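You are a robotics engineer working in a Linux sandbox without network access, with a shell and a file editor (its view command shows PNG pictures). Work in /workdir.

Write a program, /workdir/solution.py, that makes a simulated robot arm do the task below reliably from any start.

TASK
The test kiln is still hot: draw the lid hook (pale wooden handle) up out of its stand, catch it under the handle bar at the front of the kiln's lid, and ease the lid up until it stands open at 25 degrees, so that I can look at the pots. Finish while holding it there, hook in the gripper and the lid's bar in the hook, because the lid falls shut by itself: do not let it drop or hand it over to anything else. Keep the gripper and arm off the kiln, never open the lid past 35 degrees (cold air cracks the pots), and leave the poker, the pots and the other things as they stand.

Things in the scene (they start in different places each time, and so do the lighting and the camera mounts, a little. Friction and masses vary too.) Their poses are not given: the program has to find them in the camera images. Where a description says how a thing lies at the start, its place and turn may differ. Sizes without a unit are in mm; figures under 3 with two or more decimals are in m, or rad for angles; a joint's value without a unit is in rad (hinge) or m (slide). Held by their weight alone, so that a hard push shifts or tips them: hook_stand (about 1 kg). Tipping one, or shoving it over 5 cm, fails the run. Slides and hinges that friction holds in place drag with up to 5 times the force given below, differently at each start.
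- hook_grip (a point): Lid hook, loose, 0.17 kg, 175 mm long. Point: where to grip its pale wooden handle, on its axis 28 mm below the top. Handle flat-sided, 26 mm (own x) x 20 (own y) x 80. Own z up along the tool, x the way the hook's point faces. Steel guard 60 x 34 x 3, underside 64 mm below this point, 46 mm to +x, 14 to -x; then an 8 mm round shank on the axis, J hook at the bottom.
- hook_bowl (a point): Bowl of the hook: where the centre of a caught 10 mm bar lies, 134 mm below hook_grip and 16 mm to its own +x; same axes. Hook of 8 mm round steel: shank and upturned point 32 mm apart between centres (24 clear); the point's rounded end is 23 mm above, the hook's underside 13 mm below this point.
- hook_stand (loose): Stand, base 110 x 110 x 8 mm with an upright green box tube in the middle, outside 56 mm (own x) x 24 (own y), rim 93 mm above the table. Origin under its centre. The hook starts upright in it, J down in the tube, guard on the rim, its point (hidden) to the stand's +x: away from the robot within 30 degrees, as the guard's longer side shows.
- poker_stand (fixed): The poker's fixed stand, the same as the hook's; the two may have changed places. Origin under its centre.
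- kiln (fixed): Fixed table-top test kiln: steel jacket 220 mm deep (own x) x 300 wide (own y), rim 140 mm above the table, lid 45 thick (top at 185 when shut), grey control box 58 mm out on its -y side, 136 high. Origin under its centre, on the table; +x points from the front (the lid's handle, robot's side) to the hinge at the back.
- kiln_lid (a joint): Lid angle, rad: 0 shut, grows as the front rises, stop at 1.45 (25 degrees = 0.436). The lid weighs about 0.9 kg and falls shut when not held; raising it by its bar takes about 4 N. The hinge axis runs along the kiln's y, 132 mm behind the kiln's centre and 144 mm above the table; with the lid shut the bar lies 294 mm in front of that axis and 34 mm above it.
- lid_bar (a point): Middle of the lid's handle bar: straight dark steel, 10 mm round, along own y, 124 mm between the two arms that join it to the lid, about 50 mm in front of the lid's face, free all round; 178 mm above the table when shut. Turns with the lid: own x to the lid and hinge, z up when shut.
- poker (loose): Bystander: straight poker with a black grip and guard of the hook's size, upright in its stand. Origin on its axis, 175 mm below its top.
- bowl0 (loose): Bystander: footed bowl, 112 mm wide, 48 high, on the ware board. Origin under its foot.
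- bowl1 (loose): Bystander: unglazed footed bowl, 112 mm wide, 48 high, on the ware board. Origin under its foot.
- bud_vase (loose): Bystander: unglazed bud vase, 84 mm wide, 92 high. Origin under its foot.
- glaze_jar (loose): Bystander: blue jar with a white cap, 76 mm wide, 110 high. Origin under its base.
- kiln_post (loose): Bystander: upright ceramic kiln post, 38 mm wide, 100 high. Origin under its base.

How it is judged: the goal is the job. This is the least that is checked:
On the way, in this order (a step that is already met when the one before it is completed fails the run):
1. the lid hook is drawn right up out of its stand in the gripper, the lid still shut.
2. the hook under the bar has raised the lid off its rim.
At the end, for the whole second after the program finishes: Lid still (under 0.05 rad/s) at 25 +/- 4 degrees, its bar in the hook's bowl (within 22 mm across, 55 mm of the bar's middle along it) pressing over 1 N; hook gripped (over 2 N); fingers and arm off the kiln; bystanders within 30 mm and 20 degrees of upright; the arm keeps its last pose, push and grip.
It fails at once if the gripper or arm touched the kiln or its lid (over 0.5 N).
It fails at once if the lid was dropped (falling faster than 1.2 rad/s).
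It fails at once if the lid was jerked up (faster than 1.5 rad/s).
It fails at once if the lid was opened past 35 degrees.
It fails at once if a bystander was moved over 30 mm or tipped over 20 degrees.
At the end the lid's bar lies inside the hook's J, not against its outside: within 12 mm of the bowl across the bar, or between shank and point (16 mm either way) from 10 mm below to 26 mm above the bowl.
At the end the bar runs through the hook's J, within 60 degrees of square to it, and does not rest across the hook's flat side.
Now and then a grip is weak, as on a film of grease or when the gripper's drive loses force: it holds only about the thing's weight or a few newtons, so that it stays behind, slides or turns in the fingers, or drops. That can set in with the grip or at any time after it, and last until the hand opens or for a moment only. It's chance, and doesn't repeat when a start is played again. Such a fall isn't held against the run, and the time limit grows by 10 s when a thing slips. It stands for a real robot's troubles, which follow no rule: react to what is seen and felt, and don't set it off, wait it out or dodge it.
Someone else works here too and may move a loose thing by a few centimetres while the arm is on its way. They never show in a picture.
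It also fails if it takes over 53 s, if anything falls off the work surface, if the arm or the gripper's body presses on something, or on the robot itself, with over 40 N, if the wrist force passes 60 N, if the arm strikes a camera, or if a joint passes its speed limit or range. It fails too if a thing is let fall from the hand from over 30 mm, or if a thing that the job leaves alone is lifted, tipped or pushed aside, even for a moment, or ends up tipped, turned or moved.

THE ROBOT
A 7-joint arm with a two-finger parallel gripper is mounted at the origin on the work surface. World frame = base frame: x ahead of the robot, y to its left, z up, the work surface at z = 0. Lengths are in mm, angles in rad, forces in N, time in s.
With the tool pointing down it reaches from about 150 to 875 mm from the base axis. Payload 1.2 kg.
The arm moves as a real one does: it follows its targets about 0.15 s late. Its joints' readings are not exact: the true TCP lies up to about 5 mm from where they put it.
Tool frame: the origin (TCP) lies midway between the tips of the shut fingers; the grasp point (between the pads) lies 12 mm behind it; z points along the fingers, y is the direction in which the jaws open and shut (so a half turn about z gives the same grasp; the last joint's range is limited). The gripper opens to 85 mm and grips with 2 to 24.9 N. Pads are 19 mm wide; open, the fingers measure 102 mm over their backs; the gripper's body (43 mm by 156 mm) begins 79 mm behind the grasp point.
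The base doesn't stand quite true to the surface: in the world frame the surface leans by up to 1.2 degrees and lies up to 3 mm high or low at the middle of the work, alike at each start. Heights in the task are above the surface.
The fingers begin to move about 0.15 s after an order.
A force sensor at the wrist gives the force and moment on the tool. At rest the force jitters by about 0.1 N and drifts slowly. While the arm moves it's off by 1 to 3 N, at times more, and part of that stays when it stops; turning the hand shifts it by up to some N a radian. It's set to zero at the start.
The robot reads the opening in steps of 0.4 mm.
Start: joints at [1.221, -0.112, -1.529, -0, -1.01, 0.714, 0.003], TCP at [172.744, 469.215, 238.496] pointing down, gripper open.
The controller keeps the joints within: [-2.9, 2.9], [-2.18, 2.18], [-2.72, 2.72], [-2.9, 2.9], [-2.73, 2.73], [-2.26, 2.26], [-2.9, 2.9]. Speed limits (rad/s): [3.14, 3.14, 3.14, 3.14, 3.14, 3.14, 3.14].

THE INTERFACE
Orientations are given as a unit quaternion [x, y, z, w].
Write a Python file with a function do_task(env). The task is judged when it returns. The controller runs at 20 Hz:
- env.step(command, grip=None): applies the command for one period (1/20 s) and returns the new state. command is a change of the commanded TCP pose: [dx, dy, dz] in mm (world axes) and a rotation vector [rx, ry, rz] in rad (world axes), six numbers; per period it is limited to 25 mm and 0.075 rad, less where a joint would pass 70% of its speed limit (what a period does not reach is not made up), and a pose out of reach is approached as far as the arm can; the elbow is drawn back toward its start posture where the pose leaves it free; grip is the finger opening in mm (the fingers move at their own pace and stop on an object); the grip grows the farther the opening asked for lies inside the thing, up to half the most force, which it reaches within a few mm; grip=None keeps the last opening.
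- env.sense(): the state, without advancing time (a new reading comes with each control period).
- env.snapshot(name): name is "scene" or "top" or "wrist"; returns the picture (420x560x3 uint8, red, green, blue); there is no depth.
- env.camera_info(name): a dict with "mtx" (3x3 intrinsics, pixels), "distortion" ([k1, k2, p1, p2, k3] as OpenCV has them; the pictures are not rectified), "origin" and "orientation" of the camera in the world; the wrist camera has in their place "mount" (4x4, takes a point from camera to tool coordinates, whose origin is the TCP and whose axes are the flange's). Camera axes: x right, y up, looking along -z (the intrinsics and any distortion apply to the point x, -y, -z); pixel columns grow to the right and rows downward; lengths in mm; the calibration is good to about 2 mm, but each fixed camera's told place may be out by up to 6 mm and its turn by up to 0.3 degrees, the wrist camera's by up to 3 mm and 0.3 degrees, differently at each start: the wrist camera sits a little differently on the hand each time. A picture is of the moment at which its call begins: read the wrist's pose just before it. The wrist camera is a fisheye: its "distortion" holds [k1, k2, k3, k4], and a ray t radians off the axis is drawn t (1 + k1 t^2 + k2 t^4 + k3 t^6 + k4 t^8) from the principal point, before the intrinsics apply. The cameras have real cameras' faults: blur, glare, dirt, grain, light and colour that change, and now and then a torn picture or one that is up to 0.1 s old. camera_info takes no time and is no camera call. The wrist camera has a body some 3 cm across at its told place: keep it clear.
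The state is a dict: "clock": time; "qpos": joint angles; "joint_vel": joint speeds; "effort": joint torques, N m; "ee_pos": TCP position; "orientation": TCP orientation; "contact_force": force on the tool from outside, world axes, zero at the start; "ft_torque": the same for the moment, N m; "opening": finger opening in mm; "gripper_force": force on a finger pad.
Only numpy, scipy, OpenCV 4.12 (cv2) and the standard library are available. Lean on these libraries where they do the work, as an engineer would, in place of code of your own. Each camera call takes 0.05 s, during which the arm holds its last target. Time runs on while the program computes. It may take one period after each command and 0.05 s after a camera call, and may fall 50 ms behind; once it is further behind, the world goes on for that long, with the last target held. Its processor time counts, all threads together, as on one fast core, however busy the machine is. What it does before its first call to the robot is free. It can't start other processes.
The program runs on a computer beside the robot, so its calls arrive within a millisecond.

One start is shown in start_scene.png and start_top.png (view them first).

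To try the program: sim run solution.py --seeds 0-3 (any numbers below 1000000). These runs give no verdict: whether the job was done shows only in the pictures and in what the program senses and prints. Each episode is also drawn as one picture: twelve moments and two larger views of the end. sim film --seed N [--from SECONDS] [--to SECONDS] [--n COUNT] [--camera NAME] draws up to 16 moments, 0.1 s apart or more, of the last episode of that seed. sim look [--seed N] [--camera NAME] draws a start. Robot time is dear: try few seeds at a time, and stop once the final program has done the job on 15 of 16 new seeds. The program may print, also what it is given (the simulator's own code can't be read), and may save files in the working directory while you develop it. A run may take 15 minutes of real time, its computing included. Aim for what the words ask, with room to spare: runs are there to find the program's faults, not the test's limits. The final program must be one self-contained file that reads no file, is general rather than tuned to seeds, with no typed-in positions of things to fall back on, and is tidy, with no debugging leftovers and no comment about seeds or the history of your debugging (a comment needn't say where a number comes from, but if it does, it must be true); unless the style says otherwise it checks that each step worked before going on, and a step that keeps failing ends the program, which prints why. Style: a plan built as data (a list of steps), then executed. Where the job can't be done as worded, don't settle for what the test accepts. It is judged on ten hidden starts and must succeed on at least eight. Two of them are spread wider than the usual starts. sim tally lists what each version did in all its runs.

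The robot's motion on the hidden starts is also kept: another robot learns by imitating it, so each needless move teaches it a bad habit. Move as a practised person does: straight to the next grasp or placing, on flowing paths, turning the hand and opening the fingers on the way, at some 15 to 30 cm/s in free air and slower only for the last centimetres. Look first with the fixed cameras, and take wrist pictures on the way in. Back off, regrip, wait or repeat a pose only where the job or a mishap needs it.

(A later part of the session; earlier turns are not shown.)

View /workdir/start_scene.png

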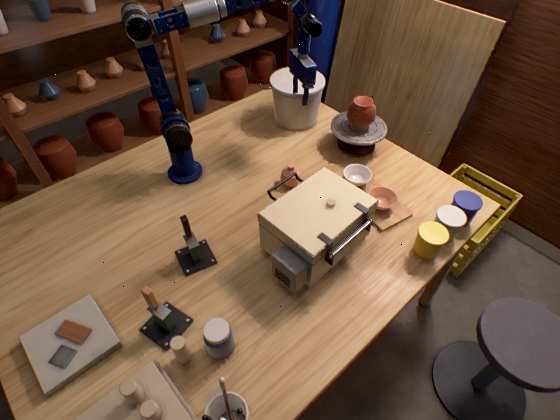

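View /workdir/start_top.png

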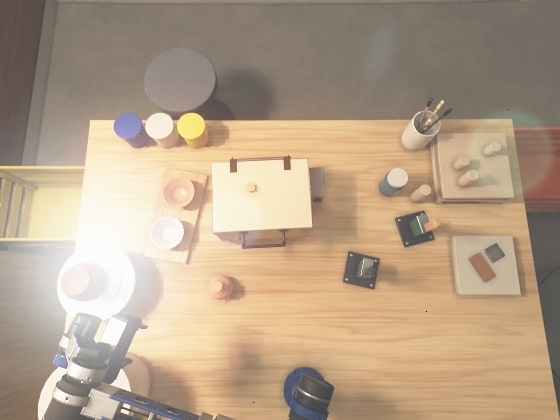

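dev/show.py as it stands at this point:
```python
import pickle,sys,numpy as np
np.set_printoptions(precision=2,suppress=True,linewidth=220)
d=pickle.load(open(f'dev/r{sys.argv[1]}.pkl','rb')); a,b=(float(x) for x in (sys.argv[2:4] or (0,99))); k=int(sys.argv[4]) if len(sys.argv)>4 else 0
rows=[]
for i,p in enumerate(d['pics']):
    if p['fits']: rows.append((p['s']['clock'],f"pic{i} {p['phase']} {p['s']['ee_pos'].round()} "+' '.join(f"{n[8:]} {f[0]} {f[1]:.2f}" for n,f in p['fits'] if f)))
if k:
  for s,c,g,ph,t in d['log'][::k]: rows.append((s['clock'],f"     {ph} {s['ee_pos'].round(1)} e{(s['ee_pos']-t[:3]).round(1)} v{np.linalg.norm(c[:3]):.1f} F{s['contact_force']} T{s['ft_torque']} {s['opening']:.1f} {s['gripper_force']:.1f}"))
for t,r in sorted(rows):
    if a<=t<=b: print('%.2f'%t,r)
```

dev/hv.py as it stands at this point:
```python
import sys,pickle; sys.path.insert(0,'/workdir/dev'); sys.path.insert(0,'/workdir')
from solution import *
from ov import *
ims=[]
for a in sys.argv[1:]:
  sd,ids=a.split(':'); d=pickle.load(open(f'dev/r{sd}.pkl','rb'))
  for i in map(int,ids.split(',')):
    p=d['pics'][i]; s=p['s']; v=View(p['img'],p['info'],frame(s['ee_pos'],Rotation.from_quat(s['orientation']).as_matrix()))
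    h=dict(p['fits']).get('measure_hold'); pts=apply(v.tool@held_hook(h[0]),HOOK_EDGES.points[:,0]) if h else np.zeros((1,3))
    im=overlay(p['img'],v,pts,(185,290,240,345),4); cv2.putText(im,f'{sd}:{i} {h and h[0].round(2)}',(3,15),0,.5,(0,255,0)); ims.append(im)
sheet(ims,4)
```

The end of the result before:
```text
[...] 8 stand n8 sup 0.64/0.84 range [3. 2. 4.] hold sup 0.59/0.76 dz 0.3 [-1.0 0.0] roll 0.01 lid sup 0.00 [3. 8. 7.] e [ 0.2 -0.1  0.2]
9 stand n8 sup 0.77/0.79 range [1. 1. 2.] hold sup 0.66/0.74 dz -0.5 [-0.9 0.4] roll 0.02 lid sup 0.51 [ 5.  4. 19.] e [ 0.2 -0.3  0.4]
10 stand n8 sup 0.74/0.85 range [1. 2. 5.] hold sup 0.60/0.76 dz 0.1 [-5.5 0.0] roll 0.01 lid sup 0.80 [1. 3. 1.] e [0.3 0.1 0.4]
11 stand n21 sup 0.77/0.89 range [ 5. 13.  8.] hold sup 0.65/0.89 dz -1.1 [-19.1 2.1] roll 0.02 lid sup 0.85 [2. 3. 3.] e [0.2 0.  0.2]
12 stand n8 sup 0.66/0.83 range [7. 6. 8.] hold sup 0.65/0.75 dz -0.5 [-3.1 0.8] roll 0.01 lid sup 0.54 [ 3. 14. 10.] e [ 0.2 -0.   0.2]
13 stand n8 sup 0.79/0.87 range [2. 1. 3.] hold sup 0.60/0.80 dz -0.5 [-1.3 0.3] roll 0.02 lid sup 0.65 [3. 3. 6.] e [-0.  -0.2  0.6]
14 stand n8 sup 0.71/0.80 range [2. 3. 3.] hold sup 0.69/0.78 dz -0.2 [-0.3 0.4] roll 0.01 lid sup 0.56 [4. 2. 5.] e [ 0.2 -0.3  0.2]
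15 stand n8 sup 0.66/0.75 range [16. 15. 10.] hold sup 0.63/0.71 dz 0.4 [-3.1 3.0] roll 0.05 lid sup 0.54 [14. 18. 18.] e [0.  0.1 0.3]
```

```bash
cd /workdir; python3 dev/show.py 11 5.2 11.6 2; echo; python3 dev/show.py 10 5 99 | grep -v reach| cut -c1-110; python3 dev/show.py 15 0 99; python3 dev/show.py 8 6 9;python3 dev/show.py 9 7 10; python3 dev/hv.py 10:14,18,22,24,26,30,34,44 11:14,16,17,18 15:14,20,26,36
```

View /workdir/dev/z.png

```text
5.24      grip_handle [ 459.6 -258.9  144.4] e[0.2 0.  0.2] v0.0 F[0.36 1.02 0.05] T[-0.01  0.   -0.  ] 57.2 0.0
5.34      grip_handle [ 459.5 -259.1  144.3] e[ 0.1 -0.1  0.1] v0.0 F[0.37 1.26 0.22] T[-0.01 -0.01  0.  ] 46.1 0.0
5.44      grip_handle [ 459.5 -259.1  144.2] e[ 0.  -0.2  0.1] v0.0 F[0.12 1.17 0.02] T[-0.01 -0.01 -0.  ] 33.1 0.0
5.54      grip_handle [ 459.6 -259.2  144.2] e[ 0.2 -0.3  0.1] v0.0 F[ 0.38  1.55 -0.24] T[ 0.   -0.05  0.  ] 25.9 12.4
5.54 pic14 grip_handle [ 460. -259.  144.] hold [-0.37 -0.09 -1.06  0.01] 0.97
5.59 pic15 grip_handle [ 460. -259.  144.] hold [-0.4  -0.1  -1.    0.01] 0.98
5.74      draw_hook [ 459.8 -259.3  144.2] e[ 0.4 -0.4 -3.9] v2.0 F[-0.04  0.44  0.81] T[-0.06 -0.14 -0.01] 25.9 12.1
5.74 pic16 draw_hook [ 460. -259.  144.] hold [-0.47 -0.09 -1.07  0.01] 0.96
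5.89      draw_hook [ 457.9 -258.3  144.7] e[ -1.5   0.7 -13.4] v5.7 F[ 1.31  0.44 -1.2 ] T[-0.06 -0.08 -0.01] 25.9 12.1
5.89 pic17 draw_hook [ 458. -258.  145.] hold [-0.49 -0.08 -0.99  0.01] 0.95
6.04      draw_hook [ 457.8 -258.1  153.8] e[ -1.7   0.8 -19.5] v7.7 F[ 0.24  0.17 -2.51] T[-0.08 -0.18 -0.  ] 25.9 12.1
6.04 pic18 draw_hook [ 458. -258.  154.] hold [ -0.55  -0.08 -10.07   0.01] 0.91
6.19      draw_hook [ 458.1 -258.4  171. ] e[ -1.3   0.5 -22.4] v10.3 F[ 0.24  1.25 -1.09] T[-0.02 -0.02  0.  ] 25.9 12.1
6.19 pic19 draw_hook [ 458. -258.  171.] hold [ -0.54  -0.1  -20.14  -0.02] 0.65
6.34      put_back [ 459.3 -259.1  190.6] e[-0.3 -0.1  1.2] v2.0 F[0.64 0.07 0.03] T[-0.01 -0.    0.  ] 15.1 0.0
6.44      back_off [ 460.9 -260.   192.3] e[ 1.4 -1.   2.8] v0.0 F[ 0.63  0.75 -0.3 ] T[-0.04 -0.05 -0.01] 12.2 0.0
6.54      back_off [ 458.9 -258.9  192.2] e[-0.6  0.1  2.8] v0.0 F[-0.03  1.46 -0.26] T[-0.    0.02 -0.  ] 15.1 0.0
6.64      back_off [ 459.9 -259.4  192.2] e[ 0.4 -0.4  2.8] v0.0 F[0.15 1.76 0.13] T[-0.01  0.    0.  ] 26.3 0.0
6.74      back_off [ 460.4 -259.7  192.2] e[ 0.8 -0.7  2.8] v0.0 F[0.37 1.61 0.21] T[-0.01  0.01  0.  ] 38.9 0.0
6.84      back_off [ 460.3 -259.6  192.2] e[ 0.7 -0.6  2.8] v0.1 F[-0.    1.42 -0.41] T[-0.01  0.   -0.01] 51.8 0.0
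6.94      back_off [ 460.5 -259.7  192.2] e[ 0.9 -0.7 -0.9] v2.3 F[ 0.62  1.25 -0.19] T[-0.01  0.01 -0.01] 59.0 0.0
7.04      back_off [ 459.5 -259.2  192.5] e[-0.  -0.2 -9.4] v5.0 F[ 0.6   1.48 -0.57] T[-0.01 -0.01 -0.  ] 59.8 0.0
7.14      back_off [ 457.7 -258.2  197.7] e[ -1.9   0.8 -18. ] v7.5 F[0.24 1.33 0.1 ] T[-0.01  0.01  0.  ] 60.1 0.0
7.24      back_off [ 458.9 -258.8  209.5] e[ -0.7   0.2 -21.2] v7.5 F[ 0.74  1.64 -0.25] T[-0.01  0.01  0.  ] 60.1 0.0
7.34      back_off [ 459.8 -259.4  224.8] e[  0.3  -0.4 -20.2] v6.8 F[-0.28  1.75 -1.69] T[-0.    0.01 -0.01] 60.1 0.0
7.44      back_off [ 460.2 -259.4  239.7] e[  0.6  -0.4 -15.1] v4.3 F[-0.7   1.03  0.2 ] T[-0.01 -0.   -0.  ] 60.1 0.0
7.54      back_off [ 460.2 -259.4  251.1] e[ 0.6 -0.4 -8.4] v1.8 F[-0.39  0.97 -0.02] T[-0.01 -0.    0.01] 60.1 0.0
7.64      back_off [ 460.  -259.3  257.6] e[ 0.5 -0.3 -2.4] v0.0 F[0.34 1.23 0.47] T[-0.02  0.   -0.  ] 60.1 0.0
7.69 pic20 reach_handle [ 460. -259.  259.] stand [ 474.39 -264.84   -1.35   -0.37   -3.3     0.97    0.02] 0.90
7.79      reach_handle [ 459.6 -259.   260. ] e[0.1 0.  2. ] v1.7 F[0.45 1.23 0.17] T[-0.    0.01  0.  ] 60.1 0.0
7.89      reach_handle [ 459.6 -259.   260. ] e[ 0.1 -0.   5. ] v1.7 F[ 0.11  1.13 -0.35] T[-0.01  0.   -0.  ] 60.1 0.0
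7.94 pic21 reach_handle [ 460. -259.  260.] stand [ 474.68 -264.92   -1.09   -0.37   -3.41    1.02    0.02] 0.88
8.04      reach_handle [ 460.3 -259.3  257.6] e[ 0.9 -0.5  8.6] v4.0 F[ 0.14  0.98 -0.21] T[-0.    0.01 -0.  ] 60.1 0.0
8.14      reach_handle [ 460.2 -259.3  253.1] e[ 1.  -0.5  8.1] v2.2 F[ 1.26  1.23 -0.54] T[-0.01 -0.01 -0.01] 60.1 0.0
8.19 pic22 reach_handle [ 460. -259.  250.] stand [ 474.94 -264.78   -0.7    -0.37   -3.56    0.64    0.02] 0.86
8.29      reach_handle [ 459.3 -258.7  245.3] e[ 0.2 -0.1  6.3] v4.0 F[0.71 0.8  0.17] T[-0.  0. -0.] 60.1 0.0
8.39      reach_handle [ 459.3 -258.7  241.2] e[ 0.3 -0.2  6.2] v2.0 F[-0.07  0.74  0.49] T[-0.02 -0.   -0.  ] 60.1 0.0
8.44 pic23 reach_handle [ 459. -259.  239.] stand [ 474.81 -264.38   -1.34   -0.37   -3.21    0.65    0.02] 0.91
8.54      reach_handle [ 458.8 -258.5  234.8] e[-0.   0.   5.8] v4.0 F[ 0.12  0.67 -0.5 ] T[-0.01  0.   -0.  ] 60.1 0.0
8.64      reach_handle [ 459.  -258.5  231. ] e[ 0.2 -0.1  6. ] v2.0 F[0.46 1.29 0.49] T[-0.01 -0.   -0.  ] 60.1 0.0
8.69 pic24 reach_handle [ 459. -258.  229.] stand [ 475.08 -264.31   -2.26   -0.37   -3.37    0.54    0.02] 0.91
8.79      reach_handle [ 458.6 -258.3  224.9] e[-0.1  0.   5.9] v4.0 F[0.01 0.91 0.38] T[-0.01  0.01 -0.01] 60.1 0.0
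8.89      reach_handle [ 458.8 -258.4  221.1] e[ 0.2 -0.1  6.1] v2.0 F[0.18 0.76 0.57] T[-0.02 -0.01 -0.01] 60.1 0.0
8.94 pic25 reach_handle [ 459. -258.  219.] stand [ 475.03 -264.5    -2.33   -0.37   -3.54    0.75    0.02] 0.92
9.04      reach_handle [ 458.4 -258.1  215.3] e[-0.1  0.   6.2] v4.0 F[-0.47  0.61  0.26] T[-0.    0.01 -0.01] 60.1 0.0
9.14      reach_handle [ 458.6 -258.2  211.5] e[ 0.2 -0.1  6.5] v2.0 F[0.48 0.53 0.25] T[-0.01 -0.01 -0.  ] 60.1 0.0
9.19 pic26 reach_handle [ 458. -258.  209.] stand [ 475.28 -264.49   -3.38   -0.36   -3.56    0.95    0.01] 0.90
9.29      reach_handle [ 458.2 -257.8  205.8] e[-0.1  0.1  6.8] v4.0 F[ 0.32  1.43 -0.17] T[-0.  0. -0.] 60.1 0.0
9.39      reach_handle [ 458.5 -257.9  202.2] e[ 0.3 -0.1  7.2] v2.0 F[ 0.33  1.51 -0.44] T[-0. -0. -0.] 60.1 0.0
9.44 pic27 reach_handle [ 458. -258.  200.] stand [ 475.19 -264.42   -2.38   -0.37   -3.35    0.56    0.02] 0.89
9.54      reach_handle [ 458.  -257.7  195.6] e[-0.   0.1  6.5] v4.0 F[ 0.14  1.14 -0.58] T[-0.    0.01  0.01] 60.1 0.0
9.64      reach_handle [ 458.2 -257.7  191.4] e[ 0.3 -0.1  6.4] v2.0 F[ 0.84  1.38 -0.08] T[-0.01 -0.   -0.  ] 60.1 0.0
9.69 pic28 reach_handle [ 458. -258.  189.] stand [ 475.16 -264.42   -0.82   -0.36   -3.49   -0.05    0.02] 0.89
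9.79      reach_handle [ 457.8 -257.5  184.9] e[-0.1  0.1  5.9] v4.0 F[0.09 0.91 0.37] T[-0.01  0.01 -0.01] 60.1 0.0
9.89      reach_handle [ 458.  -257.6  181. ] e[ 0.3 -0.1  6. ] v2.0 F[-0.63  0.55  0.33] T[-0.01 -0.01 -0.  ] 60.1 0.0
9.94 pic29 reach_handle [ 458. -257.  179.] stand [ 475.18 -264.39   -0.94   -0.37   -3.45   -0.34    0.02] 0.89
10.04      reach_handle [ 457.6 -257.3  174.8] e[-0.   0.1  5.7] v4.0 F[-0.03  1.63  0.3 ] T[ 0.    0.01 -0.  ] 60.1 0.0
10.14      reach_handle [ 457.9 -257.4  171. ] e[ 0.3 -0.   5.9] v2.0 F[0.86 1.49 0.56] T[-0.01 -0.01 -0.  ] 60.1 0.0
10.19 pic30 reach_handle [ 458. -257.  169.] stand [ 475.06 -264.41   -1.02   -0.37   -3.32   -0.18    0.02] 0.88
10.29      reach_handle [ 457.4 -257.2  164.8] e[0.  0.3 5.7] v4.0 F[0.7  0.83 0.18] T[-0.01  0.01 -0.01] 60.1 0.0
10.39      reach_handle [ 457.7 -257.3  161. ] e[0.4 0.2 5.9] v2.0 F[ 0.54  1.01 -0.04] T[-0.02 -0.01 -0.  ] 60.1 0.0
10.44 pic31 reach_handle [ 457. -257.  159.] stand [ 474.9  -264.09   -4.69   -0.36   -3.3    -0.33    0.02] 0.82
10.54      reach_handle [ 457.2 -257.   154.8] e[0.2 0.6 5.7] v4.0 F[ 0.87  0.97 -0.45] T[-0.01  0.01 -0.01] 60.1 0.0
10.64      reach_handle [ 457.5 -257.2  151. ] e[0.5 0.5 5. ] v1.3 F[0.05 1.17 0.58] T[-0.01 -0.01  0.  ] 60.1 0.0
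10.69 pic32 reach_handle [ 457. -257.  149.] stand [ 475.43 -264.02   -4.07   -0.37   -3.39   -0.18    0.02] 0.89
10.79      reach_handle [ 457.1 -257.   146.1] e[0.2 0.7 2.9] v1.9 F[ 0.05  1.14 -0.24] T[-0.01 -0.   -0.01] 60.1 0.0
10.89      reach_handle [ 457.3 -257.1  144.2] e[0.3 0.5 2. ] v0.5 F[-0.06  0.88 -0.04] T[-0.02 -0.   -0.  ] 60.1 0.0
10.99      grip_handle [ 457.1 -257.1  142.6] e[0.2 0.3 1.5] v0.5 F[0.71 1.21 0.09] T[-0. -0. -0.] 60.1 0.0
11.09      grip_handle [ 457.  -257.1  141.5] e[0.1 0.3 0.6] v0.0 F[0.06 0.75 0.17] T[-0.01  0.   -0.  ] 57.2 0.0
11.19      grip_handle [ 457.  -257.2  141. ] e[0.  0.2 0.1] v0.0 F[ 0.3   1.42 -0.06] T[-0.01 -0.   -0.  ] 46.1 0.0
11.29      grip_handle [ 457.  -257.2  140.9] e[ 0.   0.1 -0. ] v0.0 F[0.34 1.01 0.09] T[-0.01 -0.   -0.  ] 33.1 0.0
11.39      grip_handle [ 457.1 -257.3  140.9] e[ 0.2  0.  -0. ] v0.0 F[ 0.31  1.05 -0.48] T[-0.   -0.04 -0.01] 25.9 12.4
11.39 pic33 grip_handle [ 457. -257.  141.] hold [-0.36 -0.07  0.63  0.  ] 0.92
11.44 pic34 grip_handle [ 457. -257.  141.] hold [-0.29 -0.08  0.64  0.  ] 0.92
11.59      draw_hook [ 457.1 -257.3  140.9] e[ 0.1  0.  -4. ] v2.0 F[ 0.21  0.71 -0.31] T[-0.02 -0.05 -0.  ] 25.9 12.4
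11.59 pic35 draw_hook [ 457. -257.  141.] hold [-0.33 -0.09  0.99  0.  ] 0.89

6.35 pic14 grip_handle [ 531. -388.  142.] hold [ 2.89 -0.44  0.12 -0.  ] 0.84
6.40 pic15 grip_handle [ 531. -388.  142.] hold [ 2.83 -0.38 -0.07 -0.  ] 0.84
6.55 pic16 draw_hook [ 531. -388.  142.] hold [ 2.87 -0.4  -0.03 -0.  ] 0.84
6.70 pic17 draw_hook [ 531. -388.  142.] hold [ 2.86 -0.39 -0.02 -0.  ] 0.85
6.85 pic18 draw_hook [ 529. -387.  149.] hold [ 2.85 -0.39 -0.15 -0.  ] 0.87
7.00 pic19 draw_hook [ 532. -389.  168.] hold [ 2.87 -0.37 -0.22 -0.  ] 0.88
7.15 pic20 draw_hook [ 532. -389.  191.] hold [ 2.9  -0.41  0.04 -0.01] 0.67
7.65 pic21 carry_to_bar [ 532. -390.  279.] hold [ 2.88 -0.41 -0.36 -0.01] 0.75
8.15 pic22 carry_to_bar [ 516. -330.  356.] hold [ 2.89 -0.44 -0.12 -0.01] 0.73
8.65 pic23 carry_to_bar [ 484. -214.  358.] hold [ 2.78 -0.39 -5.37 -0.01] 0.67
9.15 pic24 carry_to_bar [ 450. -100.  357.] hold [ 2.77 -0.39 -4.98 -0.01] 0.68
9.65 pic25 carry_to_bar [414.  15. 356.] hold [ 2.7  -0.38 -5.25 -0.01] 0.70
9.90 pic26 carry_to_bar [399.  64. 356.] hold [ 2.73 -0.4  -5.1  -0.01] 0.60 lid [587.8  210.57   0.62  -0.02 
10.15 pic27 carry_to_bar [384. 121. 356.] hold [ 2.64 -0.38 -4.99 -0.01] 0.64 lid [587.74 211.21   1.28  -0.02
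10.40 pic28 carry_to_bar [369. 177. 350.] hold [ 2.62 -0.33 -5.28  0.  ] 0.82 lid [587.76 212.4    1.35  -0.02
10.65 pic29 carry_to_bar [360. 211. 321.] hold [ 2.54 -0.36 -5.18 -0.  ] 0.89 lid [587.59 213.11   1.85  -0.03
10.90 pic30 catch_bar [361. 217. 285.] hold [ 2.58 -0.35 -4.93 -0.  ] 0.65 lid [587.57 213.05   1.45  -0.03  -
11.15 pic31 catch_bar [372. 218. 269.] hold [ 2.51 -0.34 -4.98 -0.  ] 0.82 lid [587.69 213.1    1.05  -0.02  -
11.40 pic32 catch_bar [390. 216. 266.] hold [ 2.48 -0.35 -4.64  0.  ] 0.86 lid [587.83 212.93   1.01  -0.02  -
11.65 pic33 catch_bar [405. 215. 274.] hold [ 2.43 -0.33 -4.62  0.  ] 0.76 lid [588.37 212.74   0.92  -0.03  -
11.80 pic34 lift_lid [408. 217. 284.] hold [ 2.38 -0.32 -4.88  0.  ] 0.75
11.95 pic35 lift_lid [408. 216. 295.] hold [ 2.37 -0.32 -4.92  0.  ] 0.67
12.10 pic36 lift_lid [408. 217. 303.] hold [ 2.3  -0.31 -4.82  0.  ] 0.78
12.25 pic37 lift_lid [409. 217. 309.] hold [ 2.29 -0.28 -5.21  0.  ] 0.73
12.40 pic38 lift_lid [409. 217. 316.] hold [ 2.22 -0.31 -4.97  0.  ] 0.71
12.55 pic39 lift_lid [410. 217. 322.] hold [ 2.23 -0.31 -4.74  0.  ] 0.69
12.80 pic40 raise_lid [413. 217. 334.] hold [ 2.15 -0.3  -4.92  0.  ] 0.80
13.05 pic41 raise_lid [417. 217. 351.] hold [ 2.14 -0.31 -4.88  0.  ] 0.83
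13.30 pic42 raise_lid [422. 217. 370.] hold [ 2.07 -0.31 -4.91  0.  ] 0.73
13.55 pic43 raise_lid [429. 216. 388.] hold [ 2.07 -0.31 -4.84  0.  ] 0.83
13.80 pic44 raise_lid [438. 216. 407.] hold [ 2.02 -0.31 -5.03 -0.  ] 0.77
14.05 pic45 raise_lid [446. 216. 423.] hold [ 2.01 -0.32 -4.98 -0.  ] 0.72
14.30 pic46 hold_lid [450. 216. 429.] hold [ 1.96 -0.32 -4.97 -0.  ] 0.80
14.45 pic47 hold_lid [450. 216. 429.] lid [588.6  212.28   1.05  -0.03   0.45] 0.88
14.50 pic48 hold_lid [450. 216. 429.] lid [588.68 212.26   1.05  -0.03   0.45] 0.84
2.94 pic6 reach_handle [340.  51. 250.] stand [ 442.18 -151.13    0.54    0.42   -0.45   -1.95   -0.01] 0.83
3.19 pic7 reach_handle [359.   2. 252.] stand [ 443.88 -152.41    0.54    0.42   -0.9    -0.84   -0.01] 0.80
3.44 pic8 reach_handle [383. -53. 254.] stand [ 444.97 -154.      3.1     0.43   -0.49    0.83   -0.01] 0.81
3.69 pic9 reach_handle [ 407. -107.  251.] stand [ 445.45 -155.25    5.14    0.45   -0.5    -1.31    0.  ] 0.72
3.94 pic10 reach_handle [ 426. -147.  229.] stand [ 457.68 -165.89   -5.3     0.46   -0.68    1.87   -0.03] 0.74
4.19 pic11 reach_handle [ 431. -160.  194.] stand [ 445.07 -156.99    2.8     0.46    0.19    0.98   -0.01] 0.77
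4.44 pic12 reach_handle [ 431. -160.  169.] stand [ 444.73 -156.75    2.48    0.45    0.88    0.29   -0.  ] 0.74
4.69 pic13 reach_handle [ 431. -162.  152.] stand [ 444.72 -156.29    1.5     0.46    0.62   -0.     -0.01] 0.66
5.29 pic14 grip_handle [ 430. -163.  148.] hold [ 3.45  0.47  0.43 -0.01] 0.64
5.34 pic15 grip_handle [ 430. -164.  148.] hold [ 3.39  0.53  0.56 -0.01] 0.66
5.49 pic16 draw_hook [ 430. -164.  148.] hold [ 3.44  0.49  0.56 -0.01] 0.66
5.64 pic17 draw_hook [ 430. -163.  148.] hold [ 3.43  0.49  0.48 -0.01] 0.68
5.79 pic18 draw_hook [ 428. -162.  157.] hold [ 3.47  0.49 -2.31  0.  ] 0.64
5.94 pic19 draw_hook [ 432. -164.  175.] hold [ 3.45  0.49  1.46 -0.02] 0.70
6.09 pic20 draw_hook [ 431. -163.  196.] hold [ 3.47  0.47  1.21 -0.02] 0.63
6.59 pic21 carry_to_bar [ 426. -142.  267.] hold [ 3.45  0.49  3.4  -0.04] 0.65
7.04 pic22 carry_to_bar [407. -38. 280.] hold [ 3.39  0.51  3.31 -0.04] 0.72 lid [590.95 148.21  24.7    0.06  -0.  ] 0.65
7.29 pic23 carry_to_bar [396.  11. 280.] hold [ 3.39  0.51  2.76 -0.05] 0.63 lid [591.03 153.49  24.5    0.05  -0.  ] 0.64
7.54 pic24 carry_to_bar [380.  69. 280.] hold [ 3.33  0.52  2.43 -0.04] 0.67 lid [591.1  159.66  17.99   0.05  -0.  ] 0.54
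7.79 pic25 catch_bar [366. 122. 284.] hold [ 3.33  0.53  2.74 -0.03] 0.64 lid [590.96 162.45  12.26   0.05  -0.  ] 0.63
8.04 pic26 catch_bar [366. 146. 285.] hold [ 3.28  0.53 -2.71 -0.01] 0.73 lid [590.81 163.73  11.7    0.05  -0.  ] 0.63
8.29 pic27 catch_bar [381. 151. 278.] hold [ 3.29  0.54  2.86 -0.03] 0.67 lid [604.52 164.15   7.06   0.05  -0.  ] 0.71
8.54 pic28 catch_bar [399. 153. 274.] hold [ 3.23  0.56  2.73 -0.03] 0.66 lid [598.18 163.14   7.42   0.06   0.  ] 0.73
8.79 pic29 catch_bar [408. 155. 278.] hold [ 3.23  0.57  2.98 -0.03] 0.64 lid [596.99 166.44  16.37   0.06  -0.  ] 0.65
8.99 pic30 lift_lid [411. 156. 292.] hold [ 3.18  0.57  2.76 -0.03] 0.71
9.14 pic31 lift_lid [415. 158. 301.] hold [ 3.18  0.59  2.31 -0.03] 0.72
9.29 pic32 lift_lid [416. 158. 305.] hold [ 3.13  0.6   2.9  -0.03] 0.71
9.44 pic33 lift_lid [417. 158. 311.] hold [ 3.12  0.62  2.82 -0.03] 0.71
9.59 pic34 lift_lid [418. 158. 318.] hold [ 3.08  0.63  2.37 -0.03] 0.71
9.74 pic35 lift_lid [418. 158. 325.] hold [ 3.07  0.65  2.36 -0.03] 0.73
9.99 pic36 raise_lid [421. 158. 336.] hold [ 3.03  0.65  2.19 -0.03] 0.73
10.24 pic37 raise_lid [425. 158. 353.] hold [ 3.02  0.67  2.07 -0.03] 0.74
10.49 pic38 raise_lid [430. 158. 372.] hold [ 2.97  0.67  2.19 -0.03] 0.72
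10.74 pic39 raise_lid [437. 159. 391.] hold [ 2.97  0.69  2.22 -0.03] 0.71
10.99 pic40 raise_lid [446. 159. 409.] hold [ 2.92  0.7   2.02 -0.03] 0.72
11.24 pic41 raise_lid [455. 160. 425.] hold [ 2.92  0.72  2.16 -0.03] 0.73
11.49 pic42 hold_lid [458. 160. 431.] hold [ 2.87  0.72  1.99 -0.03] 0.73
11.64 pic43 hold_lid [458. 160. 432.] lid [594.8  164.79  11.1    0.05   0.47] 0.78
11.69 pic44 hold_lid [458. 160. 432.] lid [595.33 164.56  11.13   0.05   0.47] 0.83
6.08 pic20 draw_hook [ 462. -134.  193.] hold [ 1.65 -0.13 -0.46 -0.  ] 0.71
6.33 pic21 carry_to_bar [ 463. -135.  232.] hold [ 1.61 -0.12 -0.56 -0.  ] 0.75 lid [639.89  69.35  -0.3    0.16   0.  ] 0.00
6.58 pic22 carry_to_bar [ 457. -121.  263.] hold [ 1.61 -0.14 -0.33 -0.01] 0.71 lid [639.89  69.35  -0.3    0.16   0.  ] 0.00
6.83 pic23 carry_to_bar [446. -70. 280.] hold [ 1.52 -0.12 -0.49 -0.01] 0.72 lid [639.11  75.37   2.21   0.15  -0.  ] 0.91
7.08 pic24 carry_to_bar [431. -12. 281.] hold [ 1.51 -0.11 -0.61 -0.01] 0.70 lid [638.68  76.43   3.07   0.15  -0.  ] 0.93
7.33 pic25 carry_to_bar [418.  33. 279.] hold [ 1.49 -0.14  0.19  0.01] 0.59 lid [638.62  76.91   2.66   0.15  -0.  ] 0.91
7.58 pic26 catch_bar [415.  42. 273.] hold [ 1.41 -0.12 -0.07  0.01] 0.66 lid [638.61  76.99   2.38   0.16  -0.  ] 0.89
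7.83 pic27 catch_bar [424.  44. 263.] hold [ 1.39 -0.12 -0.1   0.01] 0.77 lid [638.56  77.06   2.78   0.15  -0.  ] 0.90
8.07 pic28 catch_bar [445.  46. 262.] hold [ 1.3  -0.12  0.05  0.01] 0.82 lid [638.76  77.03   2.47   0.15  -0.  ] 0.84
8.32 pic29 catch_bar [458.  47. 270.] hold [ 1.29 -0.12 -0.12  0.01] 0.78 lid [641.64  77.49   6.77   0.15  -0.  ] 0.87
8.47 pic30 lift_lid [463.  48. 281.] hold [ 1.2  -0.12  0.01  0.01] 0.77
8.62 pic31 lift_lid [462.  48. 292.] hold [ 1.18 -0.11 -0.2   0.01] 0.72
8.78 pic32 lift_lid [463.  48. 300.] hold [ 1.12 -0.12  0.17  0.01] 0.78
8.93 pic33 lift_lid [463.  48. 305.] hold [ 1.11 -0.12  0.06  0.01] 0.71
7.04 pic21 carry_to_bar [ 511. -236.  282.] hold [-0.46  0.16 -0.84 -0.01] 0.76
7.54 pic22 carry_to_bar [ 489. -176.  356.] hold [-0.51  0.15 -0.46 -0.01] 0.68
7.79 pic23 carry_to_bar [ 469. -129.  357.] hold [-0.55  0.16 -0.45 -0.02] 0.69 lid [632.57  60.2    1.83   0.16   0.  ] 0.58
8.04 pic24 carry_to_bar [448. -72. 357.] hold [-0.59  0.16 -1.09 -0.01] 0.68 lid [631.11  58.51  14.07   0.17   0.  ] 0.51
8.29 pic25 carry_to_bar [427. -18. 353.] hold [-0.64  0.16 -1.07 -0.01] 0.74 lid [633.61  60.57   8.61   0.15  -0.  ] 0.60
8.54 pic26 carry_to_bar [414.  18. 326.] hold [-0.68  0.18 -1.44 -0.01] 0.69 lid [634.22  61.39   4.46   0.15   0.  ] 0.77
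8.79 pic27 catch_bar [413.  25. 290.] hold [-0.71  0.18 -1.05 -0.01] 0.66 lid [636.4   62.64  -5.19   0.15   0.  ] 0.82
9.04 pic28 catch_bar [421.  27. 271.] hold [-0.76  0.18 -1.04 -0.01] 0.67 lid [634.35  62.15   3.78   0.15   0.  ] 0.84
9.29 pic29 catch_bar [437.  31. 264.] hold [-0.77  0.17 -1.06 -0.01] 0.72 lid [634.68  62.08   3.48   0.15   0.  ] 0.90
9.54 pic30 catch_bar [454.  35. 270.] hold [-0.84  0.19 -1.04 -0.  ] 0.73 lid [635.2   62.07   3.16   0.15   0.  ] 0.90
9.79 pic31 lift_lid [459.  36. 286.] hold [-0.87  0.21 -1.17 -0.01] 0.75
9.94 pic32 lift_lid [461.  36. 296.] hold [-0.92  0.19 -0.8  -0.01] 0.75
```

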